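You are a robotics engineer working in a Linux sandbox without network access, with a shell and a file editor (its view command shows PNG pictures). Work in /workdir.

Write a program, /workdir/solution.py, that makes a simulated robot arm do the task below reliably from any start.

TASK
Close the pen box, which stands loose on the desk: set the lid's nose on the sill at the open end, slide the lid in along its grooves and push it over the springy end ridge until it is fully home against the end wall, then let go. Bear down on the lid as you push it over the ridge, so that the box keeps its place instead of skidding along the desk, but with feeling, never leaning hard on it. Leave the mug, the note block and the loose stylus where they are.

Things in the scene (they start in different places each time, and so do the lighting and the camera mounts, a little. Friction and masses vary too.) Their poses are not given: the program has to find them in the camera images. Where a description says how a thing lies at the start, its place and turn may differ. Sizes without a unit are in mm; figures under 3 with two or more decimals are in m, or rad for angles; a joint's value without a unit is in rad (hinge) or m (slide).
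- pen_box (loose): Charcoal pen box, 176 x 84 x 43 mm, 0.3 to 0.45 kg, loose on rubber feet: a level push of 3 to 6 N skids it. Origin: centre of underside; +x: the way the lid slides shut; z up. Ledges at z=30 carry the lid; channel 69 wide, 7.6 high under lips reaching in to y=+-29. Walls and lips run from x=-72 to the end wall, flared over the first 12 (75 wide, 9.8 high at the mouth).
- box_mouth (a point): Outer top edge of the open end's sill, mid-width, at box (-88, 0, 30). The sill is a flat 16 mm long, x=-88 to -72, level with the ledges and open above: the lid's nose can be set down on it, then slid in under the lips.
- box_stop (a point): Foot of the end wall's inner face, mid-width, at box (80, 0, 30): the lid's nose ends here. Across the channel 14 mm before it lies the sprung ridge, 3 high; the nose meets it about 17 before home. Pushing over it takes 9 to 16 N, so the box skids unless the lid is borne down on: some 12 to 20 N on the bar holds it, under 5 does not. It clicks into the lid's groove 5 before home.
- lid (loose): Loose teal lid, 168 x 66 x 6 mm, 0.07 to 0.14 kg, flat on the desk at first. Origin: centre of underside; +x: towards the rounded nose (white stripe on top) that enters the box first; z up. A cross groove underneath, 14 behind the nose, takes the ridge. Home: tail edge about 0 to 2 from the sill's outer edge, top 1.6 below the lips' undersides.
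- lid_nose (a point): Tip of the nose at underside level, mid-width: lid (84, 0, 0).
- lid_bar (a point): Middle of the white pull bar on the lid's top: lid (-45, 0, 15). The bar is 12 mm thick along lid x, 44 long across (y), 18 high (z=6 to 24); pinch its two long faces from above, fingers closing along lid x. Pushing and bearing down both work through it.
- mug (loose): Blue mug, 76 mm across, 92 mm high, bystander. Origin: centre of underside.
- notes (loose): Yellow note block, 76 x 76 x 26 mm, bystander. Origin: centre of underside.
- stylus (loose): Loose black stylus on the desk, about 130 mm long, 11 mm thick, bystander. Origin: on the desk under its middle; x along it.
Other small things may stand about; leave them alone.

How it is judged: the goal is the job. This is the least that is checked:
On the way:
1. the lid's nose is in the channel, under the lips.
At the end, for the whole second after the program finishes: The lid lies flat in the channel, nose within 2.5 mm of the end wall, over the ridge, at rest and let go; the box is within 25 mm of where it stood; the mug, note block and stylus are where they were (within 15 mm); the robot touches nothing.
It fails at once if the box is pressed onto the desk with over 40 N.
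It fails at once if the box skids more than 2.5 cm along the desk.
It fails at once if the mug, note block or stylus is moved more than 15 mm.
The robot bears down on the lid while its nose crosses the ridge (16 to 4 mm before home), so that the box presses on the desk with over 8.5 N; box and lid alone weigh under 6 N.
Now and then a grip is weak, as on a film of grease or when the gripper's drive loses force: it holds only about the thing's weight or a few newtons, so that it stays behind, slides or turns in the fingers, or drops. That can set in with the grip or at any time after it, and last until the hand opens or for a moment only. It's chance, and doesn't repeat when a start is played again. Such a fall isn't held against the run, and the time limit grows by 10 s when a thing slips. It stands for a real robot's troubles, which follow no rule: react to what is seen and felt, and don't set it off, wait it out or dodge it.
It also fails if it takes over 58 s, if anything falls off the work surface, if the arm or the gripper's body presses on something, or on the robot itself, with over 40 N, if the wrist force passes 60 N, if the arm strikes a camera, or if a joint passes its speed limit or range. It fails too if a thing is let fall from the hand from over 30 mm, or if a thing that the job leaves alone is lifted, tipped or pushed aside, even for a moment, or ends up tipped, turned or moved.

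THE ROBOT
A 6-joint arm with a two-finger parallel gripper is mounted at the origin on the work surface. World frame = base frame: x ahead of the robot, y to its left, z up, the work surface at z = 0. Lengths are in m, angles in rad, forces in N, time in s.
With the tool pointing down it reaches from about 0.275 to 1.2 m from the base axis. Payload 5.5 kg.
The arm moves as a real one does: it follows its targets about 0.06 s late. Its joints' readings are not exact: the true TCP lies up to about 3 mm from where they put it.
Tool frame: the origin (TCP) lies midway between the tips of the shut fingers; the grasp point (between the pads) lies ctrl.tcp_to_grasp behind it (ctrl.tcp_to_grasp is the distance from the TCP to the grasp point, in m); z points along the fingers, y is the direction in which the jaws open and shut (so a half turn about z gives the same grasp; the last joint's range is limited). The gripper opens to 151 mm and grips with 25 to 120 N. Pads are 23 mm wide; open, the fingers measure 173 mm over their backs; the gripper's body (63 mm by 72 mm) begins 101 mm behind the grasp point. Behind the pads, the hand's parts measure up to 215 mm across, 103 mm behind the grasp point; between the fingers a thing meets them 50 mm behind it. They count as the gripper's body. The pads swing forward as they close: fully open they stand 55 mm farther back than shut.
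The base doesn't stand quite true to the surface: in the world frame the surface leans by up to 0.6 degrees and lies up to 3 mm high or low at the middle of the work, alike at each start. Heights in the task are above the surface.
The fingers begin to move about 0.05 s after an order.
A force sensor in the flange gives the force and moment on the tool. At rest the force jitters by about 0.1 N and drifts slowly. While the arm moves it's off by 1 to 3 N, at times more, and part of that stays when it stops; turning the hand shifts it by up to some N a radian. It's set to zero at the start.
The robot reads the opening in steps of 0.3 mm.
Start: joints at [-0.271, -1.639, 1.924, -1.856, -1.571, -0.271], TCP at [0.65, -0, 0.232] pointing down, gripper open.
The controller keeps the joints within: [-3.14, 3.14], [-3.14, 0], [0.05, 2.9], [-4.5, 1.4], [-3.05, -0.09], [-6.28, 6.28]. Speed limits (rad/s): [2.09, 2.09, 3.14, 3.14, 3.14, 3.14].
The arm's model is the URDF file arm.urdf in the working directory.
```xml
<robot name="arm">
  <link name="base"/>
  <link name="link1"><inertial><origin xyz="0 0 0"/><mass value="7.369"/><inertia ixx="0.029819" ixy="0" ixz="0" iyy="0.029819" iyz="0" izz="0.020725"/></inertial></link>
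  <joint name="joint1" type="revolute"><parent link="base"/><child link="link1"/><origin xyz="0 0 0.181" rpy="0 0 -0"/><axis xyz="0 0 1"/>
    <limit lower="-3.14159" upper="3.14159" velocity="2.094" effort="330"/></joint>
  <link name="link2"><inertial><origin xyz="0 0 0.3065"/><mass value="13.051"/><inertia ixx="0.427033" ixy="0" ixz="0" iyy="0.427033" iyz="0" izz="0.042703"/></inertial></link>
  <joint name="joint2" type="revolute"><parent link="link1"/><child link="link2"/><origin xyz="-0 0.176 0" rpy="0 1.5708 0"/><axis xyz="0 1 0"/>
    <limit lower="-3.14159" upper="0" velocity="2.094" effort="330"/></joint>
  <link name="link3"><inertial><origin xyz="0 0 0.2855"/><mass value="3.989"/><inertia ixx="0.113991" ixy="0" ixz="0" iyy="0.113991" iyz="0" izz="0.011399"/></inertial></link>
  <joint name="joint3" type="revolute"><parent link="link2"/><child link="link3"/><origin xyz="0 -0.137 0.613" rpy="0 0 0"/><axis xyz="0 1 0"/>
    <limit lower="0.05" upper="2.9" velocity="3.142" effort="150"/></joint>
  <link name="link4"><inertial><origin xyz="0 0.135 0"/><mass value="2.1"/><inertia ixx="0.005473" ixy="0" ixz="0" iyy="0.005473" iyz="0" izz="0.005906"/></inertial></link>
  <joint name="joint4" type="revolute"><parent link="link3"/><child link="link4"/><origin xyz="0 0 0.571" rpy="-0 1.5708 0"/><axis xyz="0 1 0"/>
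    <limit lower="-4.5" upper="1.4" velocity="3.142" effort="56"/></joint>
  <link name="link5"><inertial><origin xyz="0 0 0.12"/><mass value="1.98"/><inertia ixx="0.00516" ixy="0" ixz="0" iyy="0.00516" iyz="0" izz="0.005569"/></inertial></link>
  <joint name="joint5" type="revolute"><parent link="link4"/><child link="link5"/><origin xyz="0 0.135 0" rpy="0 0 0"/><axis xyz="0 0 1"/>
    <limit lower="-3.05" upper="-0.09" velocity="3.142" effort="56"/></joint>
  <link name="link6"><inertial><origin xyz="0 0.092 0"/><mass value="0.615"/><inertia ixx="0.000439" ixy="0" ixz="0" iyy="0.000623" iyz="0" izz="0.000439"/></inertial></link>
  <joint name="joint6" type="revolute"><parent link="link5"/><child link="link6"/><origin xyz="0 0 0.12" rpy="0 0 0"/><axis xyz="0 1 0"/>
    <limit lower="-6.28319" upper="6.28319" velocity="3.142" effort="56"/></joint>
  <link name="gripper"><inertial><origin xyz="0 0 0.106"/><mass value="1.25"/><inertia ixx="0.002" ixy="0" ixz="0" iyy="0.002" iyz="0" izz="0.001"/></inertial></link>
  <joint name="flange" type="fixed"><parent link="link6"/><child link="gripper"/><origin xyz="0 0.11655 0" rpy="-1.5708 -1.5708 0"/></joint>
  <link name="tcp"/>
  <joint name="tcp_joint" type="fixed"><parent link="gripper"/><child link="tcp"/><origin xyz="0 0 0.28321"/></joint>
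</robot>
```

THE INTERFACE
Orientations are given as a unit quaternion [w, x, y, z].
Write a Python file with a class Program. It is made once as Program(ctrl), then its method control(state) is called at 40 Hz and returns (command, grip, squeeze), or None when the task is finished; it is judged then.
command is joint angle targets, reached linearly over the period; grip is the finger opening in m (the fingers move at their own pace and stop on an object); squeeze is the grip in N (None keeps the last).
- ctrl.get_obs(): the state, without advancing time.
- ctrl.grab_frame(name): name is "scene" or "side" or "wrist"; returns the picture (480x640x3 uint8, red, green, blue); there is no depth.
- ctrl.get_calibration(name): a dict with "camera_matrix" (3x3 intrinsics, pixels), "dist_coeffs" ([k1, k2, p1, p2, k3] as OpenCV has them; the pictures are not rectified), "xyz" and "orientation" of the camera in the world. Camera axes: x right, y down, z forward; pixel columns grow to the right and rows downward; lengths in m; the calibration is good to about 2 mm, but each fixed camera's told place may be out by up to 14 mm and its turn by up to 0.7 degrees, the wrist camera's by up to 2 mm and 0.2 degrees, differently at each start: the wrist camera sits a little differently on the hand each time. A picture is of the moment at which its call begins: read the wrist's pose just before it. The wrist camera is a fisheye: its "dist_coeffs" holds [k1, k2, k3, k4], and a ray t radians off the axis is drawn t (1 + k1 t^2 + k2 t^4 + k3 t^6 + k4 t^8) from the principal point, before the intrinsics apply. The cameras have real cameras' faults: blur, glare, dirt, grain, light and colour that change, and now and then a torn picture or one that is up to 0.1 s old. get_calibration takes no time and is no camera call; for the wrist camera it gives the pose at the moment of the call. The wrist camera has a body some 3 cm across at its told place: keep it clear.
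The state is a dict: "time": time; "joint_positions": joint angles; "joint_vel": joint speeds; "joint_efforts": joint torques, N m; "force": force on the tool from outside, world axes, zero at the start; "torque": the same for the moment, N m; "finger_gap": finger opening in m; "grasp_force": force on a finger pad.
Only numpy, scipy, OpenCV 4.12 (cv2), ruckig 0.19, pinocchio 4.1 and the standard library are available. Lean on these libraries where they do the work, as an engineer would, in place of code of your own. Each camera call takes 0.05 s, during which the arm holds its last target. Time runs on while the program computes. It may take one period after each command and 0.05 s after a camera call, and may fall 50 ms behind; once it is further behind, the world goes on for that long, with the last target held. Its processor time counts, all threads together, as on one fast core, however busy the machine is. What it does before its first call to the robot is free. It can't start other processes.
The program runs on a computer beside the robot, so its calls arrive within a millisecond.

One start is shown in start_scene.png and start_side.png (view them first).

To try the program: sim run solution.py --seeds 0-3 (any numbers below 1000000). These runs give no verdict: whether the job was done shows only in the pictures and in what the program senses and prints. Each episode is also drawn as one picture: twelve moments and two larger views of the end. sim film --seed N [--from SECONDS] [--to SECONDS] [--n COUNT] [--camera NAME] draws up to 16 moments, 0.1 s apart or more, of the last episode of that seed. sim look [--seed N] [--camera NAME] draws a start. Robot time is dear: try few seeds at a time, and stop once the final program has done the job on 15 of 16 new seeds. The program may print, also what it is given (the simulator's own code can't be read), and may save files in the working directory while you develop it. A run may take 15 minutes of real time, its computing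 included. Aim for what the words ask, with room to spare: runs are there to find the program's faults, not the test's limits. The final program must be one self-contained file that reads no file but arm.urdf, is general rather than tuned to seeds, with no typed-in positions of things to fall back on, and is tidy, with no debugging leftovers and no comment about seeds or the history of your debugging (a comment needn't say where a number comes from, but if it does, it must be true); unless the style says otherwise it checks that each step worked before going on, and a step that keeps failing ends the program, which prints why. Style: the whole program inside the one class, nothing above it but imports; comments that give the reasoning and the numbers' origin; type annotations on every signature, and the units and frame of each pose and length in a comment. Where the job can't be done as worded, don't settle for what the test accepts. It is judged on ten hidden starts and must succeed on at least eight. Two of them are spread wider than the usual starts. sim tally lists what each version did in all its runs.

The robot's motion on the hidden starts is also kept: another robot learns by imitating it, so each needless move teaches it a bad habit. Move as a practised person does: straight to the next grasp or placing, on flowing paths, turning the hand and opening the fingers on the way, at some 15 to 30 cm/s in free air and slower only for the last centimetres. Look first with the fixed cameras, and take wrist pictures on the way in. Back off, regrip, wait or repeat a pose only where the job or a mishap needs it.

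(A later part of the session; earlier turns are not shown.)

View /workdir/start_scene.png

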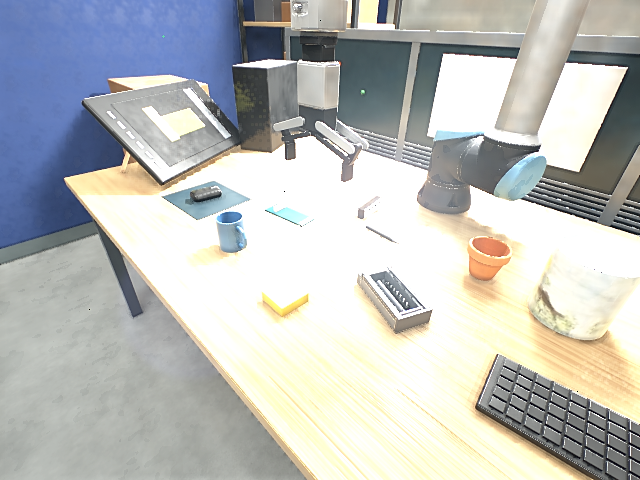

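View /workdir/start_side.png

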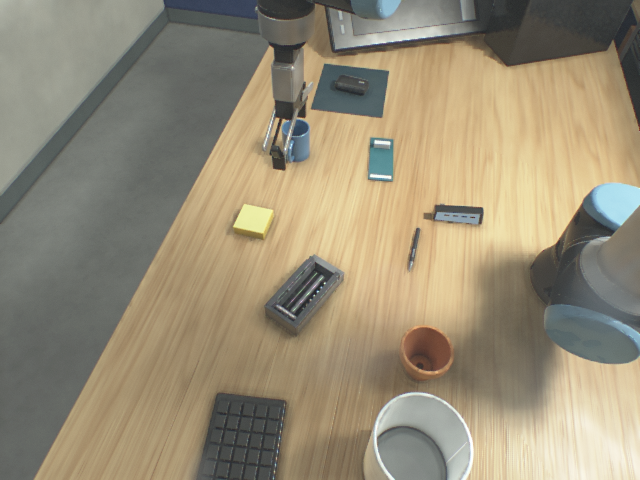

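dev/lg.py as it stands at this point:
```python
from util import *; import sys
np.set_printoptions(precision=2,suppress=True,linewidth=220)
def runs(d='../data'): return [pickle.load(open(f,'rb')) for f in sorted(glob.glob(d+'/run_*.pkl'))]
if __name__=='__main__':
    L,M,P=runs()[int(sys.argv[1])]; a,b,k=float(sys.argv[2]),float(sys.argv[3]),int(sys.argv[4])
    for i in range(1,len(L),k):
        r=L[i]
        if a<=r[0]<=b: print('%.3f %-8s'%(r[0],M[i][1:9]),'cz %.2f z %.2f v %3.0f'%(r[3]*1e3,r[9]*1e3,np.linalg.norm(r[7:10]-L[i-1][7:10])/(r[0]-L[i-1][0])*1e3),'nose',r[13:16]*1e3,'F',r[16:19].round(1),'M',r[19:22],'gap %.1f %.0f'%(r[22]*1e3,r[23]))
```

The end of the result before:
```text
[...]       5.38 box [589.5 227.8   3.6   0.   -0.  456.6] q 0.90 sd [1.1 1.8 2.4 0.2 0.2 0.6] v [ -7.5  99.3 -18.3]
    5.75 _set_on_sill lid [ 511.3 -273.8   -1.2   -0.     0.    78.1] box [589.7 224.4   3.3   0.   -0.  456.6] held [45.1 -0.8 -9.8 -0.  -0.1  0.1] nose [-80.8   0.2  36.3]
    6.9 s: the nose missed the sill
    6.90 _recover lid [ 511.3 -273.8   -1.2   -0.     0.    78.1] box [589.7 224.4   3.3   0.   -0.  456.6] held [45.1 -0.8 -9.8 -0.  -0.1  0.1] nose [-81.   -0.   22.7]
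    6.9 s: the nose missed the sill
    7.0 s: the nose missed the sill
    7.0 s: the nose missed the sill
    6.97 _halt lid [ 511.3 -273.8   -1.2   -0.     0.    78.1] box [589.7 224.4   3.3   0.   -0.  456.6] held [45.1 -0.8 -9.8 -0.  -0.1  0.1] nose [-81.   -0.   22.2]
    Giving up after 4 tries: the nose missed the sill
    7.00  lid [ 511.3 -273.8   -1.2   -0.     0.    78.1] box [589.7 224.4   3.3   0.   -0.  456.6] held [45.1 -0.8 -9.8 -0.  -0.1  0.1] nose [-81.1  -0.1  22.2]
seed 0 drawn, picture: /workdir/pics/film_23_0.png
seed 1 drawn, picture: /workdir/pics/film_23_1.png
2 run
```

```bash
cd /workdir/dev; python3 lg.py 0 5.6 7 1; echo; python3 lg.py 1 2.4 2.9 1; python3 lg.py 1 4.7 5.6 1;  python3 lg.py 1 5.6 8 3; python3 lg.py 1 8 10.3 1
```

View /workdir/pics/film_23_0.png

```text
5.600 slide_ho cz 36.50 z 36.74 v  27 nose [-71.84  -0.36  29.65] F [-0.7 -0.1  2.5] M [-0.08 -0.13 -0.01] gap 5.5 77
5.625 slide_ho cz 36.49 z 36.80 v  25 nose [-71.23  -0.44  29.72] F [-0.3 -0.   2.4] M [-0.08 -0.12 -0.02] gap 5.5 77
5.650 slide_ho cz 36.49 z 36.74 v  25 nose [-70.61  -0.4   29.65] F [-0.6  0.1  2.7] M [-0.09 -0.12 -0.02] gap 5.5 77
5.675 slide_ho cz 36.49 z 36.74 v  25 nose [-69.99  -0.4   29.66] F [-0.5 -1.   2.8] M [-0.09 -0.12 -0.02] gap 5.5 77
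5.700 slide_ho cz 36.48 z 36.72 v  26 nose [-69.33  -0.34  29.64] F [-0.8 -0.4  2.4] M [-0.09 -0.11 -0.02] gap 5.5 77
5.725 slide_ho cz 36.48 z 36.73 v  24 nose [-68.73  -0.39  29.65] F [-1.  -1.2  2.9] M [-0.1  -0.12 -0.02] gap 5.5 77
5.750 slide_ho cz 36.48 z 36.75 v  26 nose [-68.08  -0.42  29.67] F [-0.8 -0.9  2.6] M [-0.1  -0.13 -0.02] gap 5.5 77
5.775 slide_ho cz 36.48 z 36.71 v  24 nose [-67.48  -0.39  29.63] F [-4.5 -0.3  3.4] M [ 0.01  1.51 -0.01] gap 5.5 77
5.800 slide_ho cz 36.48 z 36.74 v  15 nose [-67.13  -0.44  29.59] F [-6.4 -0.4  3.3] M [-0.    2.23  0.  ] gap 5.5 78
5.825 slide_ho cz 36.48 z 36.76 v  20 nose [-66.63  -0.46  29.57] F [-6.8 -0.4  3.2] M [0.01 2.23 0.01] gap 5.5 78
5.850 slide_ho cz 36.48 z 36.81 v  23 nose [-66.05  -0.51  29.62] F [-6.2 -0.5  2.9] M [-0.04  2.14  0.  ] gap 5.5 78
5.875 slide_ho cz 36.48 z 36.78 v  25 nose [-65.44  -0.49  29.58] F [-6.4 -0.8  3.3] M [-0.06  2.12 -0.01] gap 5.5 78
5.900 slide_ho cz 36.49 z 36.81 v  26 nose [-64.8   -0.51  29.62] F [-6.8 -0.7  3.5] M [-0.05  2.12 -0.01] gap 5.5 78
5.925 slide_ho cz 36.49 z 36.85 v  24 nose [-64.21  -0.55  29.65] F [-6.2 -0.9  3.5] M [-0.06  2.13 -0.01] gap 5.5 78
5.950 slide_ho cz 36.49 z 36.79 v  25 nose [-63.59  -0.53  29.59] F [-6.3 -1.2  3.1] M [-0.07  2.13 -0.02] gap 5.5 78
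5.975 slide_ho cz 36.49 z 36.82 v  25 nose [-62.95  -0.51  29.62] F [-6.4 -0.7  3.5] M [-0.07  2.12 -0.02] gap 5.5 78
6.000 slide_ho cz 36.50 z 36.82 v  24 nose [-62.35  -0.52  29.62] F [-5.6 -1.   3.5] M [-0.07  2.11 -0.02] gap 5.5 78
6.025 slide_ho cz 36.50 z 36.87 v  25 nose [-61.72  -0.59  29.67] F [-5.7 -0.3  3.4] M [-0.06  2.11 -0.01] gap 5.5 78
6.050 slide_ho cz 36.50 z 36.81 v  26 nose [-61.07  -0.52  29.62] F [-6.1 -0.3  3.1] M [-0.06  2.1  -0.02] gap 5.5 78
6.075 slide_ho cz 36.50 z 36.85 v  24 nose [-60.46  -0.56  29.65] F [-5.7 -0.2  3.1] M [-0.07  2.1  -0.02] gap 5.5 78
6.100 slide_ho cz 36.50 z 36.83 v  25 nose [-59.83  -0.55  29.64] F [-5.3 -0.4  3. ] M [-0.08  2.1  -0.02] gap 5.5 78
6.125 slide_ho cz 36.50 z 36.83 v  26 nose [-59.19  -0.5   29.64] F [-5.9 -0.3  2.7] M [-0.07  2.11 -0.02] gap 5.5 78
6.150 slide_ho cz 36.50 z 36.83 v  26 nose [-58.54  -0.51  29.64] F [-6.  -0.5  2.9] M [-0.09  2.11 -0.02] gap 5.5 78
6.175 slide_ho cz 36.50 z 36.86 v  25 nose [-57.91  -0.54  29.66] F [-6.2 -0.4  3.4] M [-0.08  2.12 -0.02] gap 5.5 78
6.200 slide_ho cz 36.50 z 36.86 v  26 nose [-57.27  -0.54  29.66] F [-6.2 -0.7  3.2] M [-0.1   2.13 -0.03] gap 5.5 78
6.225 slide_ho cz 36.50 z 36.82 v  29 nose [-56.55  -0.5   29.63] F [-7.  -0.5  2.8] M [-0.09  2.14 -0.03] gap 5.5 78
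6.250 slide_ho cz 36.50 z 36.80 v  31 nose [-55.78  -0.52  29.61] F [-6.6 -0.2  2.9] M [-0.08  2.14 -0.03] gap 5.5 78
6.275 slide_ho cz 36.50 z 36.82 v  30 nose [-55.02  -0.54  29.63] F [-6.4 -0.2  2.9] M [-0.09  2.13 -0.03] gap 5.5 78
6.300 slide_ho cz 36.49 z 36.84 v  33 nose [-54.21  -0.58  29.64] F [-6.7 -0.1  2.9] M [-0.09  2.13 -0.02] gap 5.5 78
6.325 slide_ho cz 36.50 z 36.83 v  35 nose [-53.33  -0.53  29.63] F [-6.6 -0.2  3.6] M [-0.08  2.12 -0.03] gap 5.5 78
6.350 slide_ho cz 36.50 z 36.81 v  36 nose [-52.44  -0.56  29.62] F [-6.1 -0.4  3.5] M [-0.09  2.13 -0.03] gap 5.5 78
6.375 slide_ho cz 36.50 z 36.79 v  39 nose [-51.48  -0.48  29.6 ] F [-6.  -1.1  2.6] M [-0.1   2.12 -0.03] gap 5.5 78
6.400 slide_ho cz 36.49 z 36.84 v  41 nose [-50.47  -0.57  29.65] F [-6.5 -0.5  2.7] M [-0.09  2.14 -0.03] gap 5.5 78
6.425 slide_ho cz 36.49 z 36.83 v  42 nose [-49.42  -0.55  29.65] F [-6.6  0.2  2.6] M [-0.08  2.13 -0.03] gap 5.5 78
6.450 slide_ho cz 36.49 z 36.82 v  46 nose [-48.28  -0.51  29.64] F [-6.1 -0.3  2.9] M [-0.09  2.14 -0.03] gap 5.5 78
6.475 slide_ho cz 36.49 z 36.81 v  45 nose [-47.16  -0.51  29.62] F [-6.1  0.1  3.4] M [-0.09  2.13 -0.03] gap 5.5 78
6.500 slide_ho cz 36.49 z 36.82 v  50 nose [-45.92  -0.53  29.64] F [-6.6  0.2  2.9] M [-0.09  2.15 -0.04] gap 5.5 78
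6.525 slide_ho cz 36.48 z 36.83 v  50 nose [-44.66  -0.56  29.65] F [-7.1 -0.2  2.7] M [-0.1   2.15 -0.04] gap 5.5 78
6.550 slide_ho cz 36.48 z 36.81 v  53 nose [-43.33  -0.56  29.63] F [-7.2  0.1  2.8] M [-0.09  2.14 -0.03] gap 5.5 78
6.575 slide_ho cz 36.48 z 36.83 v  57 nose [-41.9   -0.58  29.65] F [-6.6  0.1  2.8] M [-0.1   2.13 -0.03] gap 5.5 78
6.600 slide_ho cz 36.48 z 36.81 v  59 nose [-40.43  -0.57  29.64] F [-6.9 -0.4  2.9] M [-0.1   2.15 -0.04] gap 5.5 78
6.625 slide_ho cz 36.48 z 36.79 v  63 nose [-38.87  -0.55  29.61] F [-6.5  0.1  3.2] M [-0.1   2.14 -0.03] gap 5.5 78
6.650 slide_ho cz 36.47 z 36.81 v  65 nose [-37.23  -0.57  29.64] F [-6.4 -1.   2.7] M [-0.1   2.14 -0.04] gap 5.5 78
6.675 slide_ho cz 36.47 z 36.79 v  69 nose [-35.51  -0.55  29.62] F [-6.2 -0.5  3.3] M [-0.08  2.14 -0.03] gap 5.5 78
6.700 slide_ho cz 36.47 z 36.77 v  73 nose [-33.7   -0.51  29.6 ] F [-5.9 -1.6  3.3] M [-0.1   2.14 -0.04] gap 5.5 78
6.725 slide_ho cz 36.48 z 36.79 v  75 nose [-31.81  -0.55  29.62] F [-6.1 -1.2  3.3] M [-0.1   2.13 -0.03] gap 5.5 78
6.750 slide_ho cz 36.48 z 36.72 v  78 nose [-29.87  -0.48  29.55] F [-6.2 -0.5  3.2] M [-0.09  2.1  -0.03] gap 5.5 78
6.775 slide_ho cz 36.47 z 36.76 v  80 nose [-27.86  -0.5   29.6 ] F [-6.5 -0.2  2.6] M [-0.09  2.08 -0.03] gap 5.5 78
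6.800 slide_ho cz 36.47 z 36.75 v  81 nose [-25.85  -0.53  29.59] F [-6.3  0.   2.7] M [-0.09  2.06 -0.03] gap 5.5 78
6.825 slide_ho cz 36.47 z 36.77 v  80 nose [-23.86  -0.53  29.61] F [-6.  -1.2  2.9] M [-0.11  2.06 -0.04] gap 5.5 78
6.850 slide_ho cz 36.47 z 36.77 v  81 nose [-21.82  -0.52  29.62] F [-5.8 -1.4  3.4] M [-0.11  2.06 -0.04] gap 5.5 78
6.875 slide_ho cz 36.47 z 36.76 v  80 nose [-19.83  -0.53  29.61] F [-5.9 -0.7  3.5] M [-0.09  2.04 -0.04] gap 5.5 78
6.900 slide_ho cz 36.48 z 36.75 v  81 nose [-17.81  -0.53  29.61] F [-6.3 -0.   4.6] M [-0.11  2.05 -0.04] gap 5.5 78
6.925 slide_ho cz 36.48 z 36.73 v  79 nose [-15.84  -0.5   29.58] F [-5.7  0.3  3.5] M [-0.1   2.05 -0.04] gap 5.5 78
6.950 slide_ho cz 36.48 z 36.74 v  82 nose [-13.79  -0.48  29.59] F [-6.2 -0.1  3.4] M [-0.1   2.06 -0.03] gap 5.5 78
6.975 slide_ho cz 36.48 z 36.78 v  79 nose [-11.81  -0.52  29.63] F [-5.8 -0.4  3.2] M [-0.1   2.05 -0.04] gap 5.5 78
7.000 slide_ho cz 36.48 z 36.78 v  81 nose [-9.79 -0.52 29.64] F [-5.7 -0.3  2.7] M [-0.1   2.05 -0.04] gap 5.5 78

2.400 pick     cz 60.22 z 73.20 v 193 nose [-410.92  104.76   -0.7 ] F [-2.1 -1.4  1.2] M [-0.24  0.24 -0.  ] gap 36.0 0
2.425 pick     cz 56.27 z 68.35 v 201 nose [-410.92  104.76   -0.7 ] F [-1.4 -0.  -0.8] M [-0.08  0.1  -0.  ] gap 36.0 0
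2.450 pick     cz 52.49 z 63.71 v 194 nose [-410.92  104.76   -0.7 ] F [-1.3  0.3 -0.6] M [ 0.01  0.04 -0.  ] gap 36.0 0
2.475 pick     cz 45.39 z 59.46 v 178 nose [-410.92  104.76   -0.7 ] F [-0.6  0.4 -1.1] M [ 0.03  0.04 -0.  ] gap 36.0 0
2.500 pick     cz 38.90 z 55.33 v 173 nose [-410.97  104.9    -1.21] F [1.2 0.7 1.3] M [ 0.13 -0.13 -0.01] gap 36.0 0
2.575 pick     cz 35.88 z 44.65 v 149 nose [-410.97  104.9    -1.21] F [ 2.3  3.  -1.5] M [ 0.53 -0.36 -0.01] gap 36.0 0
2.600 pick     cz 33.02 z 42.16 v 101 nose [-410.97  104.9    -1.21] F [ 0.1 -1.   5.8] M [-0.38  0.06  0.  ] gap 36.0 0
2.625 pick     cz 30.31 z 39.00 v 129 nose [-410.97  104.9    -1.21] F [-0.3  0.3  0.7] M [-0.05  0.15  0.  ] gap 36.0 0
2.650 pick     cz 27.76 z 35.62 v 137 nose [-410.97  104.9    -1.21] F [-0.1  0.6  0.2] M [ 0.05  0.04 -0.01] gap 36.0 0
2.675 pick     cz 23.16 z 32.52 v 126 nose [-410.97  104.9    -1.21] F [-0.3  0.3  0. ] M [ 0.06  0.   -0.01] gap 36.0 0
2.700 pick     cz 19.21 z 29.63 v 117 nose [-410.93  104.9    -1.2 ] F [-0.4  1.4  1.4] M [ 0.18 -0.07 -0.  ] gap 36.0 0
2.775 pick     cz 17.48 z 22.68 v  93 nose [-410.93  104.9    -1.2 ] F [ 0.5  2.9 -0.2] M [ 0.4  -0.18 -0.  ] gap 36.0 0
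2.800 pick     cz 15.91 z 21.21 v  60 nose [-410.93  104.9    -1.2 ] F [-0.3 -0.5  4.1] M [-0.23  0.04  0.  ] gap 36.0 0
2.825 pick     cz 14.50 z 19.30 v  77 nose [-410.93  104.9    -1.2 ] F [-0.7  0.2  0. ] M [-0.06  0.08 -0.01] gap 36.0 0
2.850 pick     cz 13.25 z 17.31 v  80 nose [-410.93  104.9    -1.2 ] F [-0.3  0.1 -0.3] M [ 0.    0.02 -0.01] gap 36.0 0
2.875 pick     cz 12.16 z 15.60 v  69 nose [-410.93  104.9    -1.2 ] F [ 0.3  0.8 -0.6] M [ 0.01 -0.   -0.01] gap 36.0 0
2.900 pick     cz 11.23 z 14.19 v  56 nose [-410.93  104.9    -1.2 ] F [-0.1  1.2 -0.4] M [ 0.01 -0.01 -0.01] gap 36.0 0
4.700 carry    cz 64.41 z 64.30 v 255 nose [-216.46   22.99   54.08] F [-1.5 -2.  -2.6] M [-0.03  0.05 -0.  ] gap 6.2 73
4.725 carry    cz 64.42 z 64.32 v 254 nose [-210.72   20.93   54.09] F [-0.4 -1.6 -0.6] M [-0.03  0.03  0.01] gap 6.2 73
4.750 carry    cz 64.42 z 64.32 v 253 nose [-204.98   18.91   54.11] F [ 0.3 -2.  -0.5] M [-0.06  0.02 -0.  ] gap 6.2 73
4.775 carry    cz 64.40 z 64.34 v 253 nose [-199.24   16.94   54.12] F [-0.3 -1.6 -0.9] M [-0.07  0.    0.01] gap 6.2 73
4.800 carry    cz 64.37 z 64.36 v 247 nose [-193.59   15.07   54.15] F [ 0.4 -1.5 -0.6] M [-0.08 -0.02  0.01] gap 6.2 73
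4.825 carry    cz 64.33 z 64.33 v 243 nose [-188.     13.29   54.12] F [ 1.  -1.6 -1.9] M [-0.08 -0.03  0.  ] gap 6.2 73
4.850 carry    cz 64.28 z 64.36 v 234 nose [-182.6    11.58   54.14] F [ 0.3 -2.3 -0.9] M [-0.09 -0.02 -0.01] gap 6.2 73
4.875 carry    cz 64.21 z 64.35 v 231 nose [-177.24    9.99   54.13] F [ 0.4 -2.2 -0.8] M [-0.09 -0.03  0.  ] gap 6.2 73
4.900 carry    cz 64.12 z 64.29 v 225 nose [-171.99    8.49   54.07] F [ 0.8 -1.2 -1.4] M [-0.08 -0.03  0.01] gap 6.2 73
4.925 carry    cz 63.89 z 64.19 v 218 nose [-166.84    7.17   53.98] F [ 0.5 -1.1 -2.4] M [-0.08 -0.03  0.01] gap 6.2 73
4.950 carry    cz 63.80 z 64.14 v 219 nose [-160.91    4.92   51.41] F [-5.3  1.5 -1.7] M [0.29 0.82 0.  ] gap 6.2 73
5.025 carry    cz 63.81 z 63.86 v 192 nose [-147.12    1.85   51.18] F [-4.2  1.3 -1.3] M [0.45 0.76 0.01] gap 6.2 73
5.050 carry    cz 63.83 z 63.73 v 146 nose [-143.58    1.24   50.98] F [-5.9  0.  -2. ] M [-0.02  1.17 -0.  ] gap 6.2 73
5.075 carry    cz 63.85 z 63.75 v 205 nose [-138.58    0.49   50.99] F [ 2.1 -1.3 -1.4] M [-0.18 -0.27 -0.  ] gap 6.2 73
5.100 carry    cz 63.83 z 63.72 v 196 nose [-133.76    0.     50.99] F [ 2.3 -2.2 -1.6] M [-0.13 -0.23  0.01] gap 6.2 73
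5.125 carry    cz 63.78 z 63.76 v 176 nose [-129.4    -0.28   51.04] F [ 0.3 -2.3 -0.7] M [-0.1  -0.12  0.01] gap 6.2 73
5.150 carry    cz 63.56 z 63.70 v 166 nose [-125.25   -0.33   50.98] F [ 0.3 -1.7 -0.7] M [-0.09 -0.08  0.01] gap 6.2 73
5.175 carry    cz 63.20 z 63.70 v 161 nose [-119.21   -0.91   50.92] F [-3.3 -0.6 -1. ] M [0.05 0.53 0.01] gap 6.2 73
5.250 carry    cz 62.93 z 63.44 v 138 nose [-108.85   -0.54   50.7 ] F [-1.5  0.4 -2.6] M [0.27 0.42 0.01] gap 6.2 73
5.275 carry    cz 62.60 z 63.32 v  97 nose [-106.44   -0.58   50.52] F [-4.6 -2.4 -1.6] M [-0.12  0.83  0.  ] gap 6.2 73
5.300 carry    cz 62.20 z 63.16 v 135 nose [-103.08   -0.57   50.35] F [ 0.9 -1.  -0.5] M [-0.06 -0.23  0.01] gap 6.2 73
5.325 carry    cz 61.69 z 62.86 v 127 nose [-99.92  -0.46  50.06] F [ 1.3 -0.3 -0.6] M [ 0.   -0.2   0.01] gap 6.2 73
5.350 carry    cz 60.37 z 62.50 v 113 nose [-97.13  -0.35  49.71] F [-0.2 -0.8 -1.1] M [ 0.01 -0.12 -0.  ] gap 6.2 73
5.375 carry    cz 58.57 z 62.04 v 104 nose [-94.72  -0.3   49.01] F [-1.4 -0.3 -1.8] M [0.12 0.25 0.01] gap 6.2 73
5.450 carry    cz 57.51 z 60.18 v  85 nose [-88.59   0.09  47.18] F [-1.2  0.5 -1.6] M [0.33 0.19 0.  ] gap 6.2 73
5.475 carry    cz 56.37 z 59.58 v  58 nose [-87.3   -0.07  46.53] F [-1.9 -1.8  0.3] M [-0.16  0.4  -0.  ] gap 6.2 73
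5.500 carry    cz 55.21 z 58.60 v  77 nose [-85.66  -0.21  45.53] F [ 0.5 -1.4 -0.8] M [-0.07 -0.15  0.  ] gap 6.2 73
5.525 carry    cz 54.08 z 57.51 v  72 nose [-84.23  -0.21  44.43] F [ 1.1 -1.9 -0.6] M [-0.01 -0.17  0.01] gap 6.2 73
5.550 carry    cz 53.02 z 56.24 v  69 nose [-83.08  -0.06  43.18] F [ 0.9 -1.9 -1. ] M [-0.   -0.14  0.01] gap 6.2 73
5.575 carry    cz 52.08 z 55.01 v  60 nose [-82.24   0.01  41.96] F [ 0.8 -1.8 -1.4] M [ 0.  -0.1  0. ] gap 6.2 73
5.600 carry    cz 51.27 z 53.85 v  52 nose [-81.66   0.04  40.81] F [ 1.5 -0.8 -1.8] M [ 0.   -0.08  0.01] gap 6.2 73
5.650 carry    cz 50.06 z 51.86 v  41 nose [-81.04   0.14  38.81] F [ 0.6 -1.2 -2.3] M [-0.   -0.02  0.  ] gap 6.2 73
5.725 carry    cz 49.04 z 49.81 v  22 nose [-80.85   0.18  36.77] F [ 0.5 -0.9 -1.5] M [-0.    0.02  0.01] gap 6.2 73
5.800 set_on_s cz 48.14 z 48.77 v  11 nose [-80.89   0.19  35.71] F [-0.6  0.1  0.4] M [-0.    0.04 -0.  ] gap 6.2 73
5.875 set_on_s cz 47.24 z 47.98 v  12 nose [-80.94   0.09  34.92] F [-0.5  0.3  0.1] M [-0.01  0.04  0.01] gap 6.2 73
5.950 set_on_s cz 46.34 z 47.04 v  15 nose [-80.95   0.14  33.99] F [ 0.1  0.4 -0.1] M [-0.    0.04  0.01] gap 6.2 73
6.025 set_on_s cz 45.44 z 46.25 v  11 nose [-81.01   0.03  33.18] F [-0.2 -0.  -0.2] M [-0.    0.04  0.01] gap 6.2 73
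6.100 set_on_s cz 44.54 z 45.26 v  13 nose [-80.96   0.11  32.2 ] F [ 0.2 -0.1  0.2] M [-0.    0.04  0.01] gap 6.2 73
6.175 set_on_s cz 43.64 z 44.40 v  13 nose [-80.97   0.07  31.33] F [-0.   0.2 -0.1] M [-0.01  0.04  0.01] gap 6.2 73
6.250 set_on_s cz 42.74 z 43.49 v  12 nose [-80.94   0.09  30.43] F [0.3 0.  0.2] M [-0.    0.04  0.01] gap 6.2 73
6.325 set_on_s cz 41.84 z 42.62 v  11 nose [-80.98   0.07  29.55] F [ 0.   0.1 -0.3] M [0.   0.04 0.02] gap 6.2 73
6.400 set_on_s cz 40.94 z 41.76 v  11 nose [-80.94   0.05  28.7 ] F [0.1 0.1 0.3] M [-0.    0.04  0.01] gap 6.2 73
6.475 set_on_s cz 40.04 z 40.80 v  11 nose [-80.97   0.09  27.74] F [-0.2 -0.5 -0.2] M [-0.    0.04  0.01] gap 6.2 73
6.550 set_on_s cz 39.14 z 39.89 v  12 nose [-80.98   0.08  26.83] F [ 0.3 -0.4  0.1] M [-0.    0.04  0.01] gap 6.2 73
6.625 set_on_s cz 38.24 z 39.02 v  11 nose [-80.97   0.08  25.95] F [ 0.1 -0.4  0.1] M [-0.    0.04  0.01] gap 6.2 73
6.700 set_on_s cz 37.34 z 38.12 v  12 nose [-80.95   0.06  25.06] F [-0.4  0.4  0.3] M [-0.01  0.04  0.01] gap 6.2 73
6.775 set_on_s cz 36.44 z 37.20 v  11 nose [-80.98   0.07  24.14] F [-0.   0.1  0.4] M [ 0.03 -0.    0.02] gap 6.2 73
6.850 set_on_s cz 35.54 z 36.35 v  12 nose [-80.98   0.02  23.28] F [ 0.1 -0.   0.8] M [ 0.06 -0.04  0.03] gap 6.2 73
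6.925 recover  cz 35.24 z 35.56 v  10 nose [-81.01  -0.07  22.49] F [-0.1  0.1  1.5] M [ 0.08 -0.08  0.04] gap 6.2 73
7.000          cz 35.24 z 35.27 v   3 nose [-81.05  -0.06  22.2 ] F [-0.3  0.   2. ] M [ 0.18 -0.1   0.07] gap 6.2 73
```

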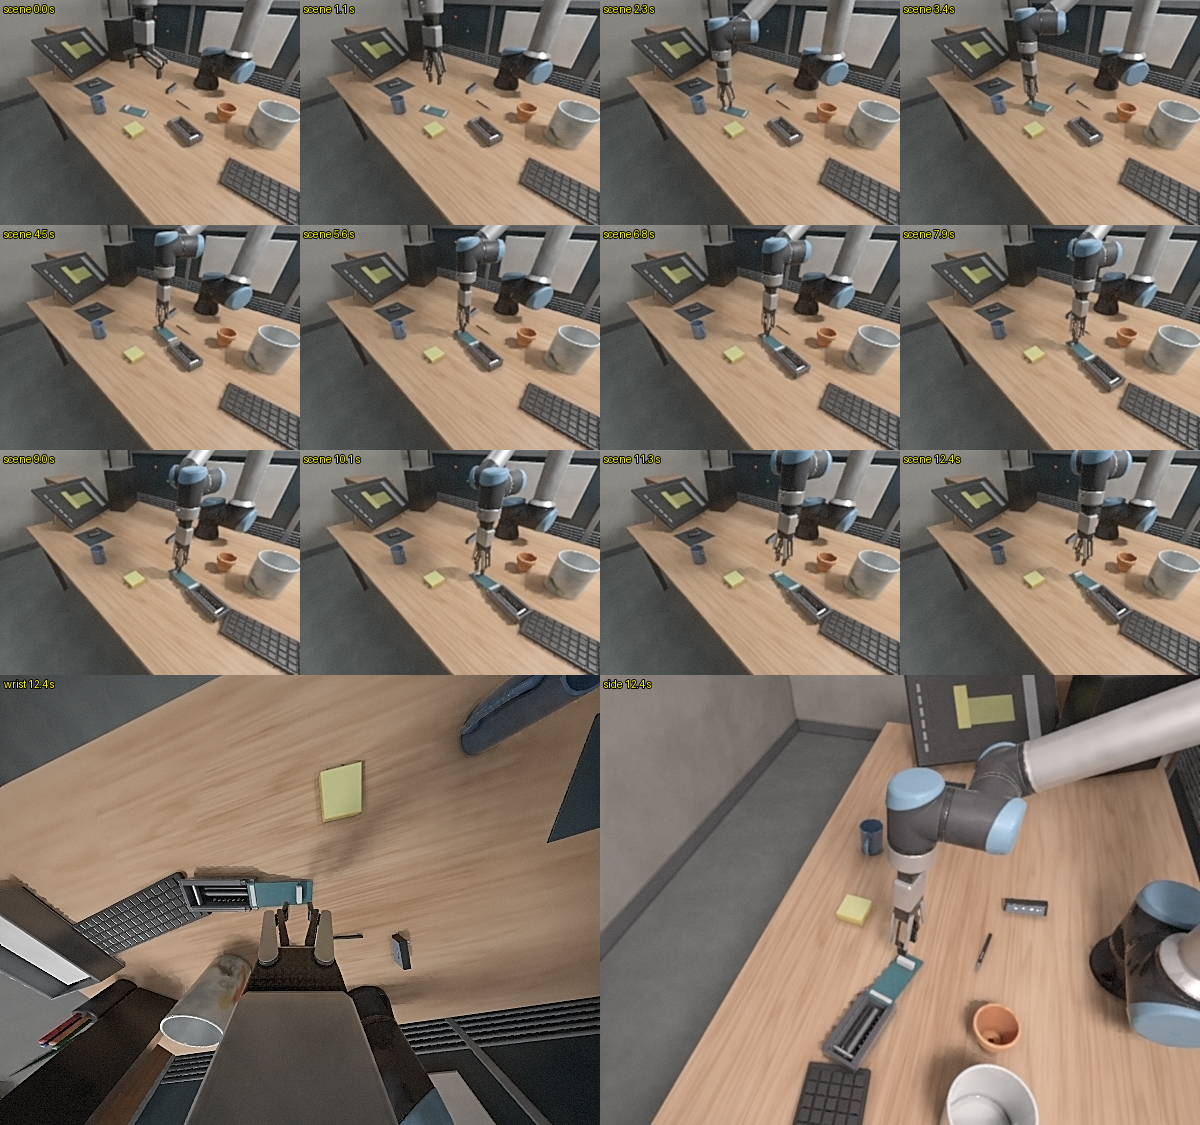

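```bash
cd /workdir; sim film --seed 0 --from 5.0 --to 6.0 --n 4 --camera wrist; sim film --seed 0 --from 5.0 --to 6.0 --n 4 --camera scene; cd dev; python3 lg.py 0 4.7 5.6 1;  python3 lg.py 0 8 10 3; python3 lg.py 0 2.3 3.1 1
```

```text
picture: /workdir/pics/part_0_0.png
picture: /workdir/pics/part_1_0.png
4.700 carry    cz 42.48 z 44.76 v  51 nose [-81.31   0.37  39.97] F [ 0.7 -3.1 -0.7] M [-0.05 -0.04 -0.01] gap 5.5 73
4.725 carry    cz 41.91 z 43.80 v  39 nose [-81.16   0.36  38.99] F [ 1.  -3.5 -0.9] M [-0.04 -0.01 -0.01] gap 5.5 73
4.750 carry    cz 41.43 z 42.94 v  34 nose [-81.07   0.33  38.13] F [ 0.1 -3.4 -0.6] M [-0.05  0.01 -0.02] gap 5.5 73
4.775 carry    cz 41.07 z 42.19 v  30 nose [-81.     0.34  37.38] F [ 0.1 -3.2 -0.9] M [-0.05  0.02 -0.01] gap 5.5 73
4.800 set_on_s cz 40.77 z 41.64 v  22 nose [-80.98   0.32  36.82] F [0. 0. 0.] M [-0.04  0.03 -0.01] gap 5.5 73
4.825 set_on_s cz 40.47 z 41.16 v  19 nose [-80.95   0.32  36.34] F [0.1 0.  0.1] M [-0.04  0.03 -0.01] gap 5.5 73
4.850 set_on_s cz 40.17 z 40.81 v  14 nose [-80.96   0.29  35.98] F [-0.4 -0.2  0.3] M [-0.04  0.04 -0.01] gap 5.5 73
4.875 set_on_s cz 39.87 z 40.50 v  13 nose [-80.99   0.25  35.67] F [-0.2 -0.1  0.4] M [-0.03  0.04 -0.  ] gap 5.5 73
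4.900 set_on_s cz 39.57 z 40.25 v  10 nose [-80.99   0.18  35.42] F [ 0.1 -0.1  0.6] M [-0.04  0.02 -0.01] gap 5.5 73
4.925 set_on_s cz 39.27 z 39.97 v  12 nose [-81.05   0.16  35.13] F [0.  0.1 0.9] M [-0.03 -0.   -0.  ] gap 5.5 73
4.950 set_on_s cz 38.97 z 39.66 v  13 nose [-81.     0.16  34.83] F [0.2 0.  0.8] M [-0.03 -0.02  0.  ] gap 5.5 73
4.975 set_on_s cz 38.67 z 39.48 v   8 nose [-81.     0.1   34.65] F [-0.3  0.2  0.7] M [-0.01 -0.03  0.01] gap 5.5 73
5.000 set_on_s cz 38.37 z 39.18 v  12 nose [-81.01   0.05  34.34] F [-0.2  0.2  1.3] M [-0.01 -0.05  0.  ] gap 5.5 74
5.025 set_on_s cz 38.07 z 38.91 v  11 nose [-81.03   0.02  34.08] F [-0.1  0.3  1.2] M [ 0.   -0.06  0.01] gap 5.5 74
5.050 set_on_s cz 37.77 z 38.63 v  11 nose [-81.     0.01  33.8 ] F [-0.3  0.3  1.5] M [-0.   -0.08  0.  ] gap 5.5 74
5.075 set_on_s cz 37.47 z 38.40 v  10 nose [-81.05  -0.08  33.56] F [-0.5 -0.1  1.3] M [ 0.01 -0.08  0.01] gap 5.5 75
5.100 set_on_s cz 37.17 z 38.09 v  12 nose [-81.04  -0.06  33.26] F [-0.3  0.4  1.4] M [ 0.01 -0.09  0.02] gap 5.5 75
5.125 set_on_s cz 36.87 z 37.81 v  11 nose [-81.03  -0.09  32.98] F [-0.5  0.7  1.5] M [ 0.02 -0.1   0.01] gap 5.5 75
5.150 set_on_s cz 36.57 z 37.53 v  11 nose [-81.05  -0.13  32.7 ] F [-0.6  0.5  1.6] M [ 0.03 -0.11  0.02] gap 5.5 76
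5.175 slide_ho cz 36.56 z 37.21 v  13 nose [-79.51   0.77  30.12] F [-1.   0.2  2.3] M [ 0.06 -0.11  0.02] gap 5.5 76
5.200 slide_ho cz 36.56 z 36.98 v  10 nose [-79.53   0.67  29.89] F [-1.1  0.4  2.3] M [ 0.07 -0.08  0.02] gap 5.5 76
5.225 slide_ho cz 36.55 z 36.81 v   8 nose [-79.51   0.55  29.73] F [-0.9  0.3  2.7] M [ 0.15 -0.09  0.03] gap 5.5 77
5.250 slide_ho cz 36.55 z 36.69 v   9 nose [-79.35   0.44  29.6 ] F [-1.6  0.3  2.9] M [ 0.12 -0.1   0.04] gap 5.5 77
5.275 slide_ho cz 36.55 z 36.69 v   9 nose [-79.22   0.24  29.59] F [-1.2  0.1  2.9] M [ 0.07 -0.08  0.03] gap 5.5 77
5.300 slide_ho cz 36.55 z 36.74 v  16 nose [-78.9    0.    29.65] F [-0.7 -0.5  2.4] M [ 0.01 -0.05  0.02] gap 5.5 77
5.325 slide_ho cz 36.54 z 36.77 v  15 nose [-78.58  -0.16  29.67] F [-0.8 -0.3  2. ] M [-0.03 -0.03  0.01] gap 5.5 77
5.350 slide_ho cz 36.54 z 36.76 v  21 nose [-78.05  -0.21  29.67] F [-0.4 -0.3  3.2] M [-0.06 -0.04 -0.01] gap 5.5 77
5.375 slide_ho cz 36.54 z 36.78 v  21 nose [-77.53  -0.3   29.68] F [-0.4 -0.1  2.8] M [-0.06 -0.08 -0.01] gap 5.5 77
5.400 slide_ho cz 36.53 z 36.78 v  27 nose [-76.86  -0.33  29.7 ] F [-0.2  0.   1.9] M [-0.08 -0.11 -0.01] gap 5.5 77
5.425 slide_ho cz 36.52 z 36.82 v  23 nose [-76.29  -0.41  29.73] F [-0.7 -0.3  2.4] M [-0.09 -0.12 -0.01] gap 5.5 77
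5.450 slide_ho cz 36.52 z 36.78 v  27 nose [-75.62  -0.37  29.69] F [-0.8 -0.3  2.7] M [-0.09 -0.12 -0.02] gap 5.5 77
5.475 slide_ho cz 36.52 z 36.77 v  24 nose [-75.02  -0.39  29.68] F [-0.7 -0.3  2.6] M [-0.09 -0.13 -0.01] gap 5.5 77
5.500 slide_ho cz 36.51 z 36.76 v  26 nose [-74.36  -0.39  29.68] F [-1.  -0.1  2.2] M [-0.09 -0.13 -0.02] gap 5.5 77
5.525 slide_ho cz 36.51 z 36.74 v  25 nose [-73.73  -0.37  29.65] F [-1.  -0.6  2.7] M [-0.09 -0.12 -0.02] gap 5.5 77
5.550 slide_ho cz 36.51 z 36.75 v  25 nose [-73.11  -0.39  29.67] F [-0.5 -0.5  3.2] M [-0.09 -0.13 -0.02] gap 5.5 77
5.575 slide_ho cz 36.50 z 36.74 v  24 nose [-72.5   -0.36  29.66] F [-0.5 -0.4  2.4] M [-0.09 -0.12 -0.02] gap 5.5 77
5.600 slide_ho cz 36.50 z 36.74 v  27 nose [-71.84  -0.36  29.65] F [-0.7 -0.1  2.5] M [-0.08 -0.13 -0.01] gap 5.5 77
8.025 slide_ho cz 35.62 z 36.12 v  27 nose [55.2  -0.49 29.03] F [-6.6 -0.5  3.5] M [-0.09  2.22 -0.03] gap 5.5 78
8.100 slide_ho cz 35.34 z 35.86 v  25 nose [57.08 -0.5  28.77] F [-6.3 -0.7  4.5] M [-0.09  2.32 -0.03] gap 5.5 79
8.175 slide_ho cz 35.04 z 35.61 v  24 nose [58.86 -0.57 28.52] F [-6.9 -0.2  4.6] M [-0.07  2.41 -0.02] gap 5.5 79
8.250 slide_ho cz 34.75 z 35.36 v  25 nose [60.67 -0.57 28.27] F [-8.2 -0.4  5.3] M [-0.05  2.51 -0.02] gap 5.5 80
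8.325 slide_ho cz 34.47 z 35.08 v  23 nose [62.37 -0.63 27.98] F [-9.  -0.5  5.9] M [-0.05  2.58 -0.02] gap 5.5 80
8.400 slide_ho cz 34.20 z 34.83 v  24 nose [64.13 -0.62 27.73] F [-8.5 -0.2  6. ] M [-0.05  2.62 -0.02] gap 5.5 80
8.475 slide_ho cz 33.94 z 34.58 v  24 nose [65.84 -0.65 27.49] F [-8.7 -0.3  6.2] M [-0.05  2.7  -0.02] gap 5.5 81
8.550 slide_ho cz 33.67 z 34.32 v  23 nose [67.44 -0.65 27.22] F [-8.5 -0.4  5.9] M [-0.05  2.72 -0.02] gap 5.5 81
8.625 slide_ho cz 33.39 z 34.07 v  22 nose [69.05 -0.72 26.98] F [-6.8 -0.9  4. ] M [-0.11  2.03 -0.03] gap 5.5 78
8.700 slide_ho cz 33.09 z 33.71 v  22 nose [70.7  -0.63 26.63] F [-8.  -0.5  5.2] M [-0.08  2.54 -0.03] gap 5.5 79
8.775 slide_ho cz 32.81 z 33.41 v  22 nose [72.3  -0.61 26.33] F [-7.9 -1.5  5.3] M [-0.07  2.6  -0.03] gap 5.5 80
8.850 slide_ho cz 32.53 z 33.20 v  21 nose [73.81 -0.68 26.12] F [-8.1 -0.1  5.5] M [-0.05  2.68 -0.03] gap 5.5 80
8.925 slide_ho cz 32.26 z 32.90 v  20 nose [75.3  -0.68 25.82] F [-8.7 -0.2  6.6] M [-0.05  2.73 -0.03] gap 5.5 81
9.000 slide_ho cz 32.01 z 32.62 v  17 nose [76.59 -0.68 25.53] F [-9.3 -0.2  6.8] M [-0.04  2.8  -0.02] gap 5.5 81
9.075 slide_ho cz 31.77 z 32.45 v  12 nose [77.61 -0.74 25.36] F [-9.8 -0.2  7. ] M [-0.03  2.89 -0.03] gap 5.5 82
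9.150 slide_ho cz 31.52 z 32.14 v  11 nose [78.33 -0.7  25.05] F [-6.6 -0.7  5.2] M [-0.13  2.03 -0.03] gap 5.5 79
9.225 slide_ho cz 31.24 z 31.91 v   9 nose [78.97 -0.7  24.82] F [-8.9 -0.2  5.6] M [-0.1   2.67 -0.03] gap 5.5 80
9.300 slide_ho cz 30.99 z 31.60 v   8 nose [79.56 -0.65 24.51] F [-8.9 -0.4  6.3] M [-0.06  2.73 -0.04] gap 5.5 80
9.375 slide_ho cz 30.74 z 31.36 v   9 nose [80.14 -0.7  24.27] F [-8.8 -0.6  6.7] M [-0.04  2.8  -0.03] gap 5.5 81
9.450 slide_ho cz 30.50 z 31.11 v  10 nose [80.76 -0.69 24.02] F [-9.2 -0.3  6.8] M [-0.04  2.86 -0.02] gap 5.5 81
9.525 slide_ho cz 30.25 z 30.90 v   9 nose [81.32 -0.73 23.81] F [-9.4 -0.6  6.8] M [-0.03  2.94 -0.03] gap 5.5 82
9.600 slide_ho cz 30.02 z 30.71 v   9 nose [81.93 -0.81 23.62] F [-9.9 -0.7  7.8] M [-0.02  3.   -0.02] gap 5.5 82
9.675 slide_ho cz 29.80 z 30.48 v   8 nose [82.5  -0.79 23.38] F [-10.7  -0.4   7.9] M [-0.02  3.05 -0.02] gap 5.5 83
9.750 slide_ho cz 29.56 z 30.27 v   8 nose [83.09 -0.84 23.18] F [-7.7 -0.7  6. ] M [-0.13  2.17 -0.03] gap 5.5 80
9.825 slide_ho cz 29.31 z 29.97 v   9 nose [83.74 -0.76 22.88] F [-9.4 -0.9  6.6] M [-0.09  2.84 -0.03] gap 5.5 81
9.900 let_go   cz 29.23 z 29.74 v   8 nose [84.14 -0.74 22.7 ] F [-9.2 -0.2  7. ] M [-0.08  2.84 -0.04] gap 5.5 81
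9.975 let_go   cz 29.23 z 29.59 v   6 nose [84.14 -0.74 22.7 ] F [-4.  -0.7  0.8] M [-0.23  1.35 -0.02] gap 12.0 9
2.300 pick     cz 14.35 z 17.84 v  68 nose [-220.49  -96.51    0.65] F [ 1.9  2.  -0.2] M [ 0.07 -0.05  0.03] gap 36.0 0
2.325 pick     cz 13.38 z 16.40 v  58 nose [-220.49  -96.51    0.65] F [ 1.2  1.8 -0.3] M [ 0.07 -0.03  0.02] gap 36.0 0
2.350 pick     cz 12.55 z 15.10 v  52 nose [-220.49  -96.51    0.65] F [ 0.6  1.9 -0.8] M [ 0.06 -0.01  0.02] gap 36.0 0
2.375 pick     cz 11.88 z 14.01 v  44 nose [-220.49  -96.51    0.65] F [ 0.8  2.6 -0.7] M [ 0.07 -0.02  0.03] gap 36.0 0
2.400 pick     cz 11.36 z 13.06 v  38 nose [-220.49  -96.51    0.65] F [ 1.1  2.  -1. ] M [ 0.07 -0.02  0.02] gap 36.0 0
2.425 pick     cz 10.99 z 12.27 v  32 nose [-220.49  -96.51    0.65] F [ 1.1  2.1 -0.8] M [ 0.07 -0.03  0.03] gap 36.0 0
2.450 pick     cz 10.77 z 11.60 v  27 nose [-220.49  -96.51    0.65] F [ 1.4  2.  -0.6] M [ 0.06 -0.03  0.03] gap 36.0 0
2.475 pick     cz 10.66 z 11.16 v  18 nose [-220.49  -96.51    0.65] F [ 1.   2.2 -0.7] M [ 0.07 -0.03  0.02] gap 36.0 0
2.500 pick     cz 10.62 z 10.81 v  14 nose [-220.49  -96.51    0.65] F [ 0.8  2.2 -0.5] M [ 0.06 -0.02  0.02] gap 36.0 0
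2.525 pick     cz 10.62 z 10.60 v   9 nose [-220.49  -96.51    0.65] F [ 0.8  2.3 -0.5] M [ 0.07 -0.03  0.02] gap 36.0 0
2.550 pick     cz 10.62 z 10.48 v   5 nose [-220.49  -96.51    0.65] F [0. 0. 0.] M [ 0.07 -0.02  0.02] gap 36.0 0
2.575 pick     cz 10.62 z 10.47 v   3 nose [-220.49  -96.51    0.65] F [-0.  -0.1  0.4] M [ 0.07 -0.02  0.02] gap 36.0 0
2.600 pick     cz 10.62 z 10.49 v   1 nose [-220.49  -96.51    0.65] F [ 0.1 -0.   0.5] M [ 0.06 -0.02  0.02] gap 36.0 0
2.625 pick     cz 10.62 z 10.51 v   3 nose [-220.49  -96.51    0.65] F [-0.3 -0.2  0.4] M [ 0.06 -0.02  0.02] gap 33.3 0
2.650 pick     cz 10.62 z 10.55 v   2 nose [-220.49  -96.51    0.65] F [ 0.  -0.4  0.3] M [ 0.06 -0.02  0.02] gap 29.5 0
2.675 pick     cz 10.62 z 10.58 v   2 nose [-220.49  -96.51    0.65] F [ 0.2 -0.2  0.4] M [ 0.06 -0.02  0.02] gap 25.7 0
2.700 pick     cz 10.62 z 10.61 v   2 nose [-220.49  -96.51    0.65] F [ 0.2 -0.3  0.3] M [ 0.06 -0.02  0.02] gap 21.6 0
2.725 pick     cz 10.62 z 10.63 v   1 nose [-220.49  -96.51    0.65] F [ 0.1 -0.1 -0. ] M [ 0.07 -0.02  0.02] gap 17.8 0
2.750 pick     cz 10.62 z 10.61 v   2 nose [-220.49  -96.51    0.65] F [0.2 0.1 0.4] M [ 0.07 -0.03  0.02] gap 13.7 0
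2.775 pick     cz 10.90 z 10.65 v   5 nose [-220.49  -96.51    0.65] F [ 2.2  4.3 18. ] M [ 1.87 -1.17 -0.  ] gap 9.9 26
2.800 carry    cz 10.91 z 11.01 v  18 nose [-220.6   -96.8     0.69] F [ 8.6  8.1 28.2] M [ 3.17 -3.44  0.07] gap 7.2 61
2.825 carry    cz 10.96 z 11.45 v  21 nose [-220.64  -97.08    1.07] F [-0.9 -1.   2.9] M [-0.12  0.33  0.03] gap 5.5 73
2.850 carry    cz 11.08 z 11.47 v   3 nose [-220.58  -97.07    1.1 ] F [-0.8 -0.3  3.5] M [-0.13  0.35  0.05] gap 5.5 73
2.875 carry    cz 11.33 z 11.45 v   1 nose [-220.61  -97.07    1.08] F [-1.  -0.9  3.3] M [-0.27  0.36  0.05] gap 5.5 73
2.900 carry    cz 11.73 z 11.48 v   2 nose [-220.61  -97.05    1.12] F [-1.2 -0.9  2.2] M [-0.18  0.36  0.01] gap 5.5 73
2.925 carry    cz 12.32 z 11.55 v   6 nose [-220.55  -96.91    1.21] F [-0.6 -0.8 -0.3] M [-0.01  0.11  0.02] gap 5.5 73
2.950 carry    cz 13.14 z 11.56 v  12 nose [-220.52  -96.62    1.28] F [ 0.2 -0.3 -1.1] M [ 0.07 -0.    0.02] gap 5.5 73
2.975 carry    cz 14.24 z 11.88 v  14 nose [-220.5   -96.47    1.63] F [ 0.1 -0.  -1.4] M [ 0.08 -0.01  0.02] gap 5.5 73
3.000 carry    cz 15.64 z 12.39 v  22 nose [-220.4   -96.32    2.17] F [-0.5  0.3 -1.5] M [0.07 0.01 0.02] gap 5.5 73
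3.025 carry    cz 17.38 z 13.14 v  31 nose [-220.34  -96.16    2.95] F [-0.3 -0.1 -1.3] M [0.06 0.03 0.02] gap 5.5 73
3.050 carry    cz 19.46 z 14.28 v  46 nose [-220.32  -96.12    4.08] F [-0.5 -0.5 -1.6] M [0.03 0.05 0.02] gap 5.5 73
3.075 carry    cz 21.85 z 15.71 v  58 nose [-220.21  -95.98    5.52] F [ 0.3 -1.  -1.8] M [0.02 0.07 0.01] gap 5.5 73
3.100 carry    cz 24.52 z 17.42 v  70 nose [-220.04  -95.78    7.25] F [ 0.3 -1.3 -1.8] M [0.02 0.09 0.02] gap 5.5 73
```

View /workdir/pics/part_0_0.png

```bash
cd /workdir; python3 -c "
import cv2,numpy as np
f=cv2.imread('pics/film_23_0.png'); a=cv2.resize(f[860:930,220:330],None,fx=9,fy=9,interpolation=cv2.INTER_CUBIC); b=cv2.resize(f[960:1030,830:940],None,fx=9,fy=9,interpolation=cv2.INTER_CUBIC); cv2.imwrite('dev/o.png',np.vstack([a,b]))"
```

View /workdir/dev/o.png

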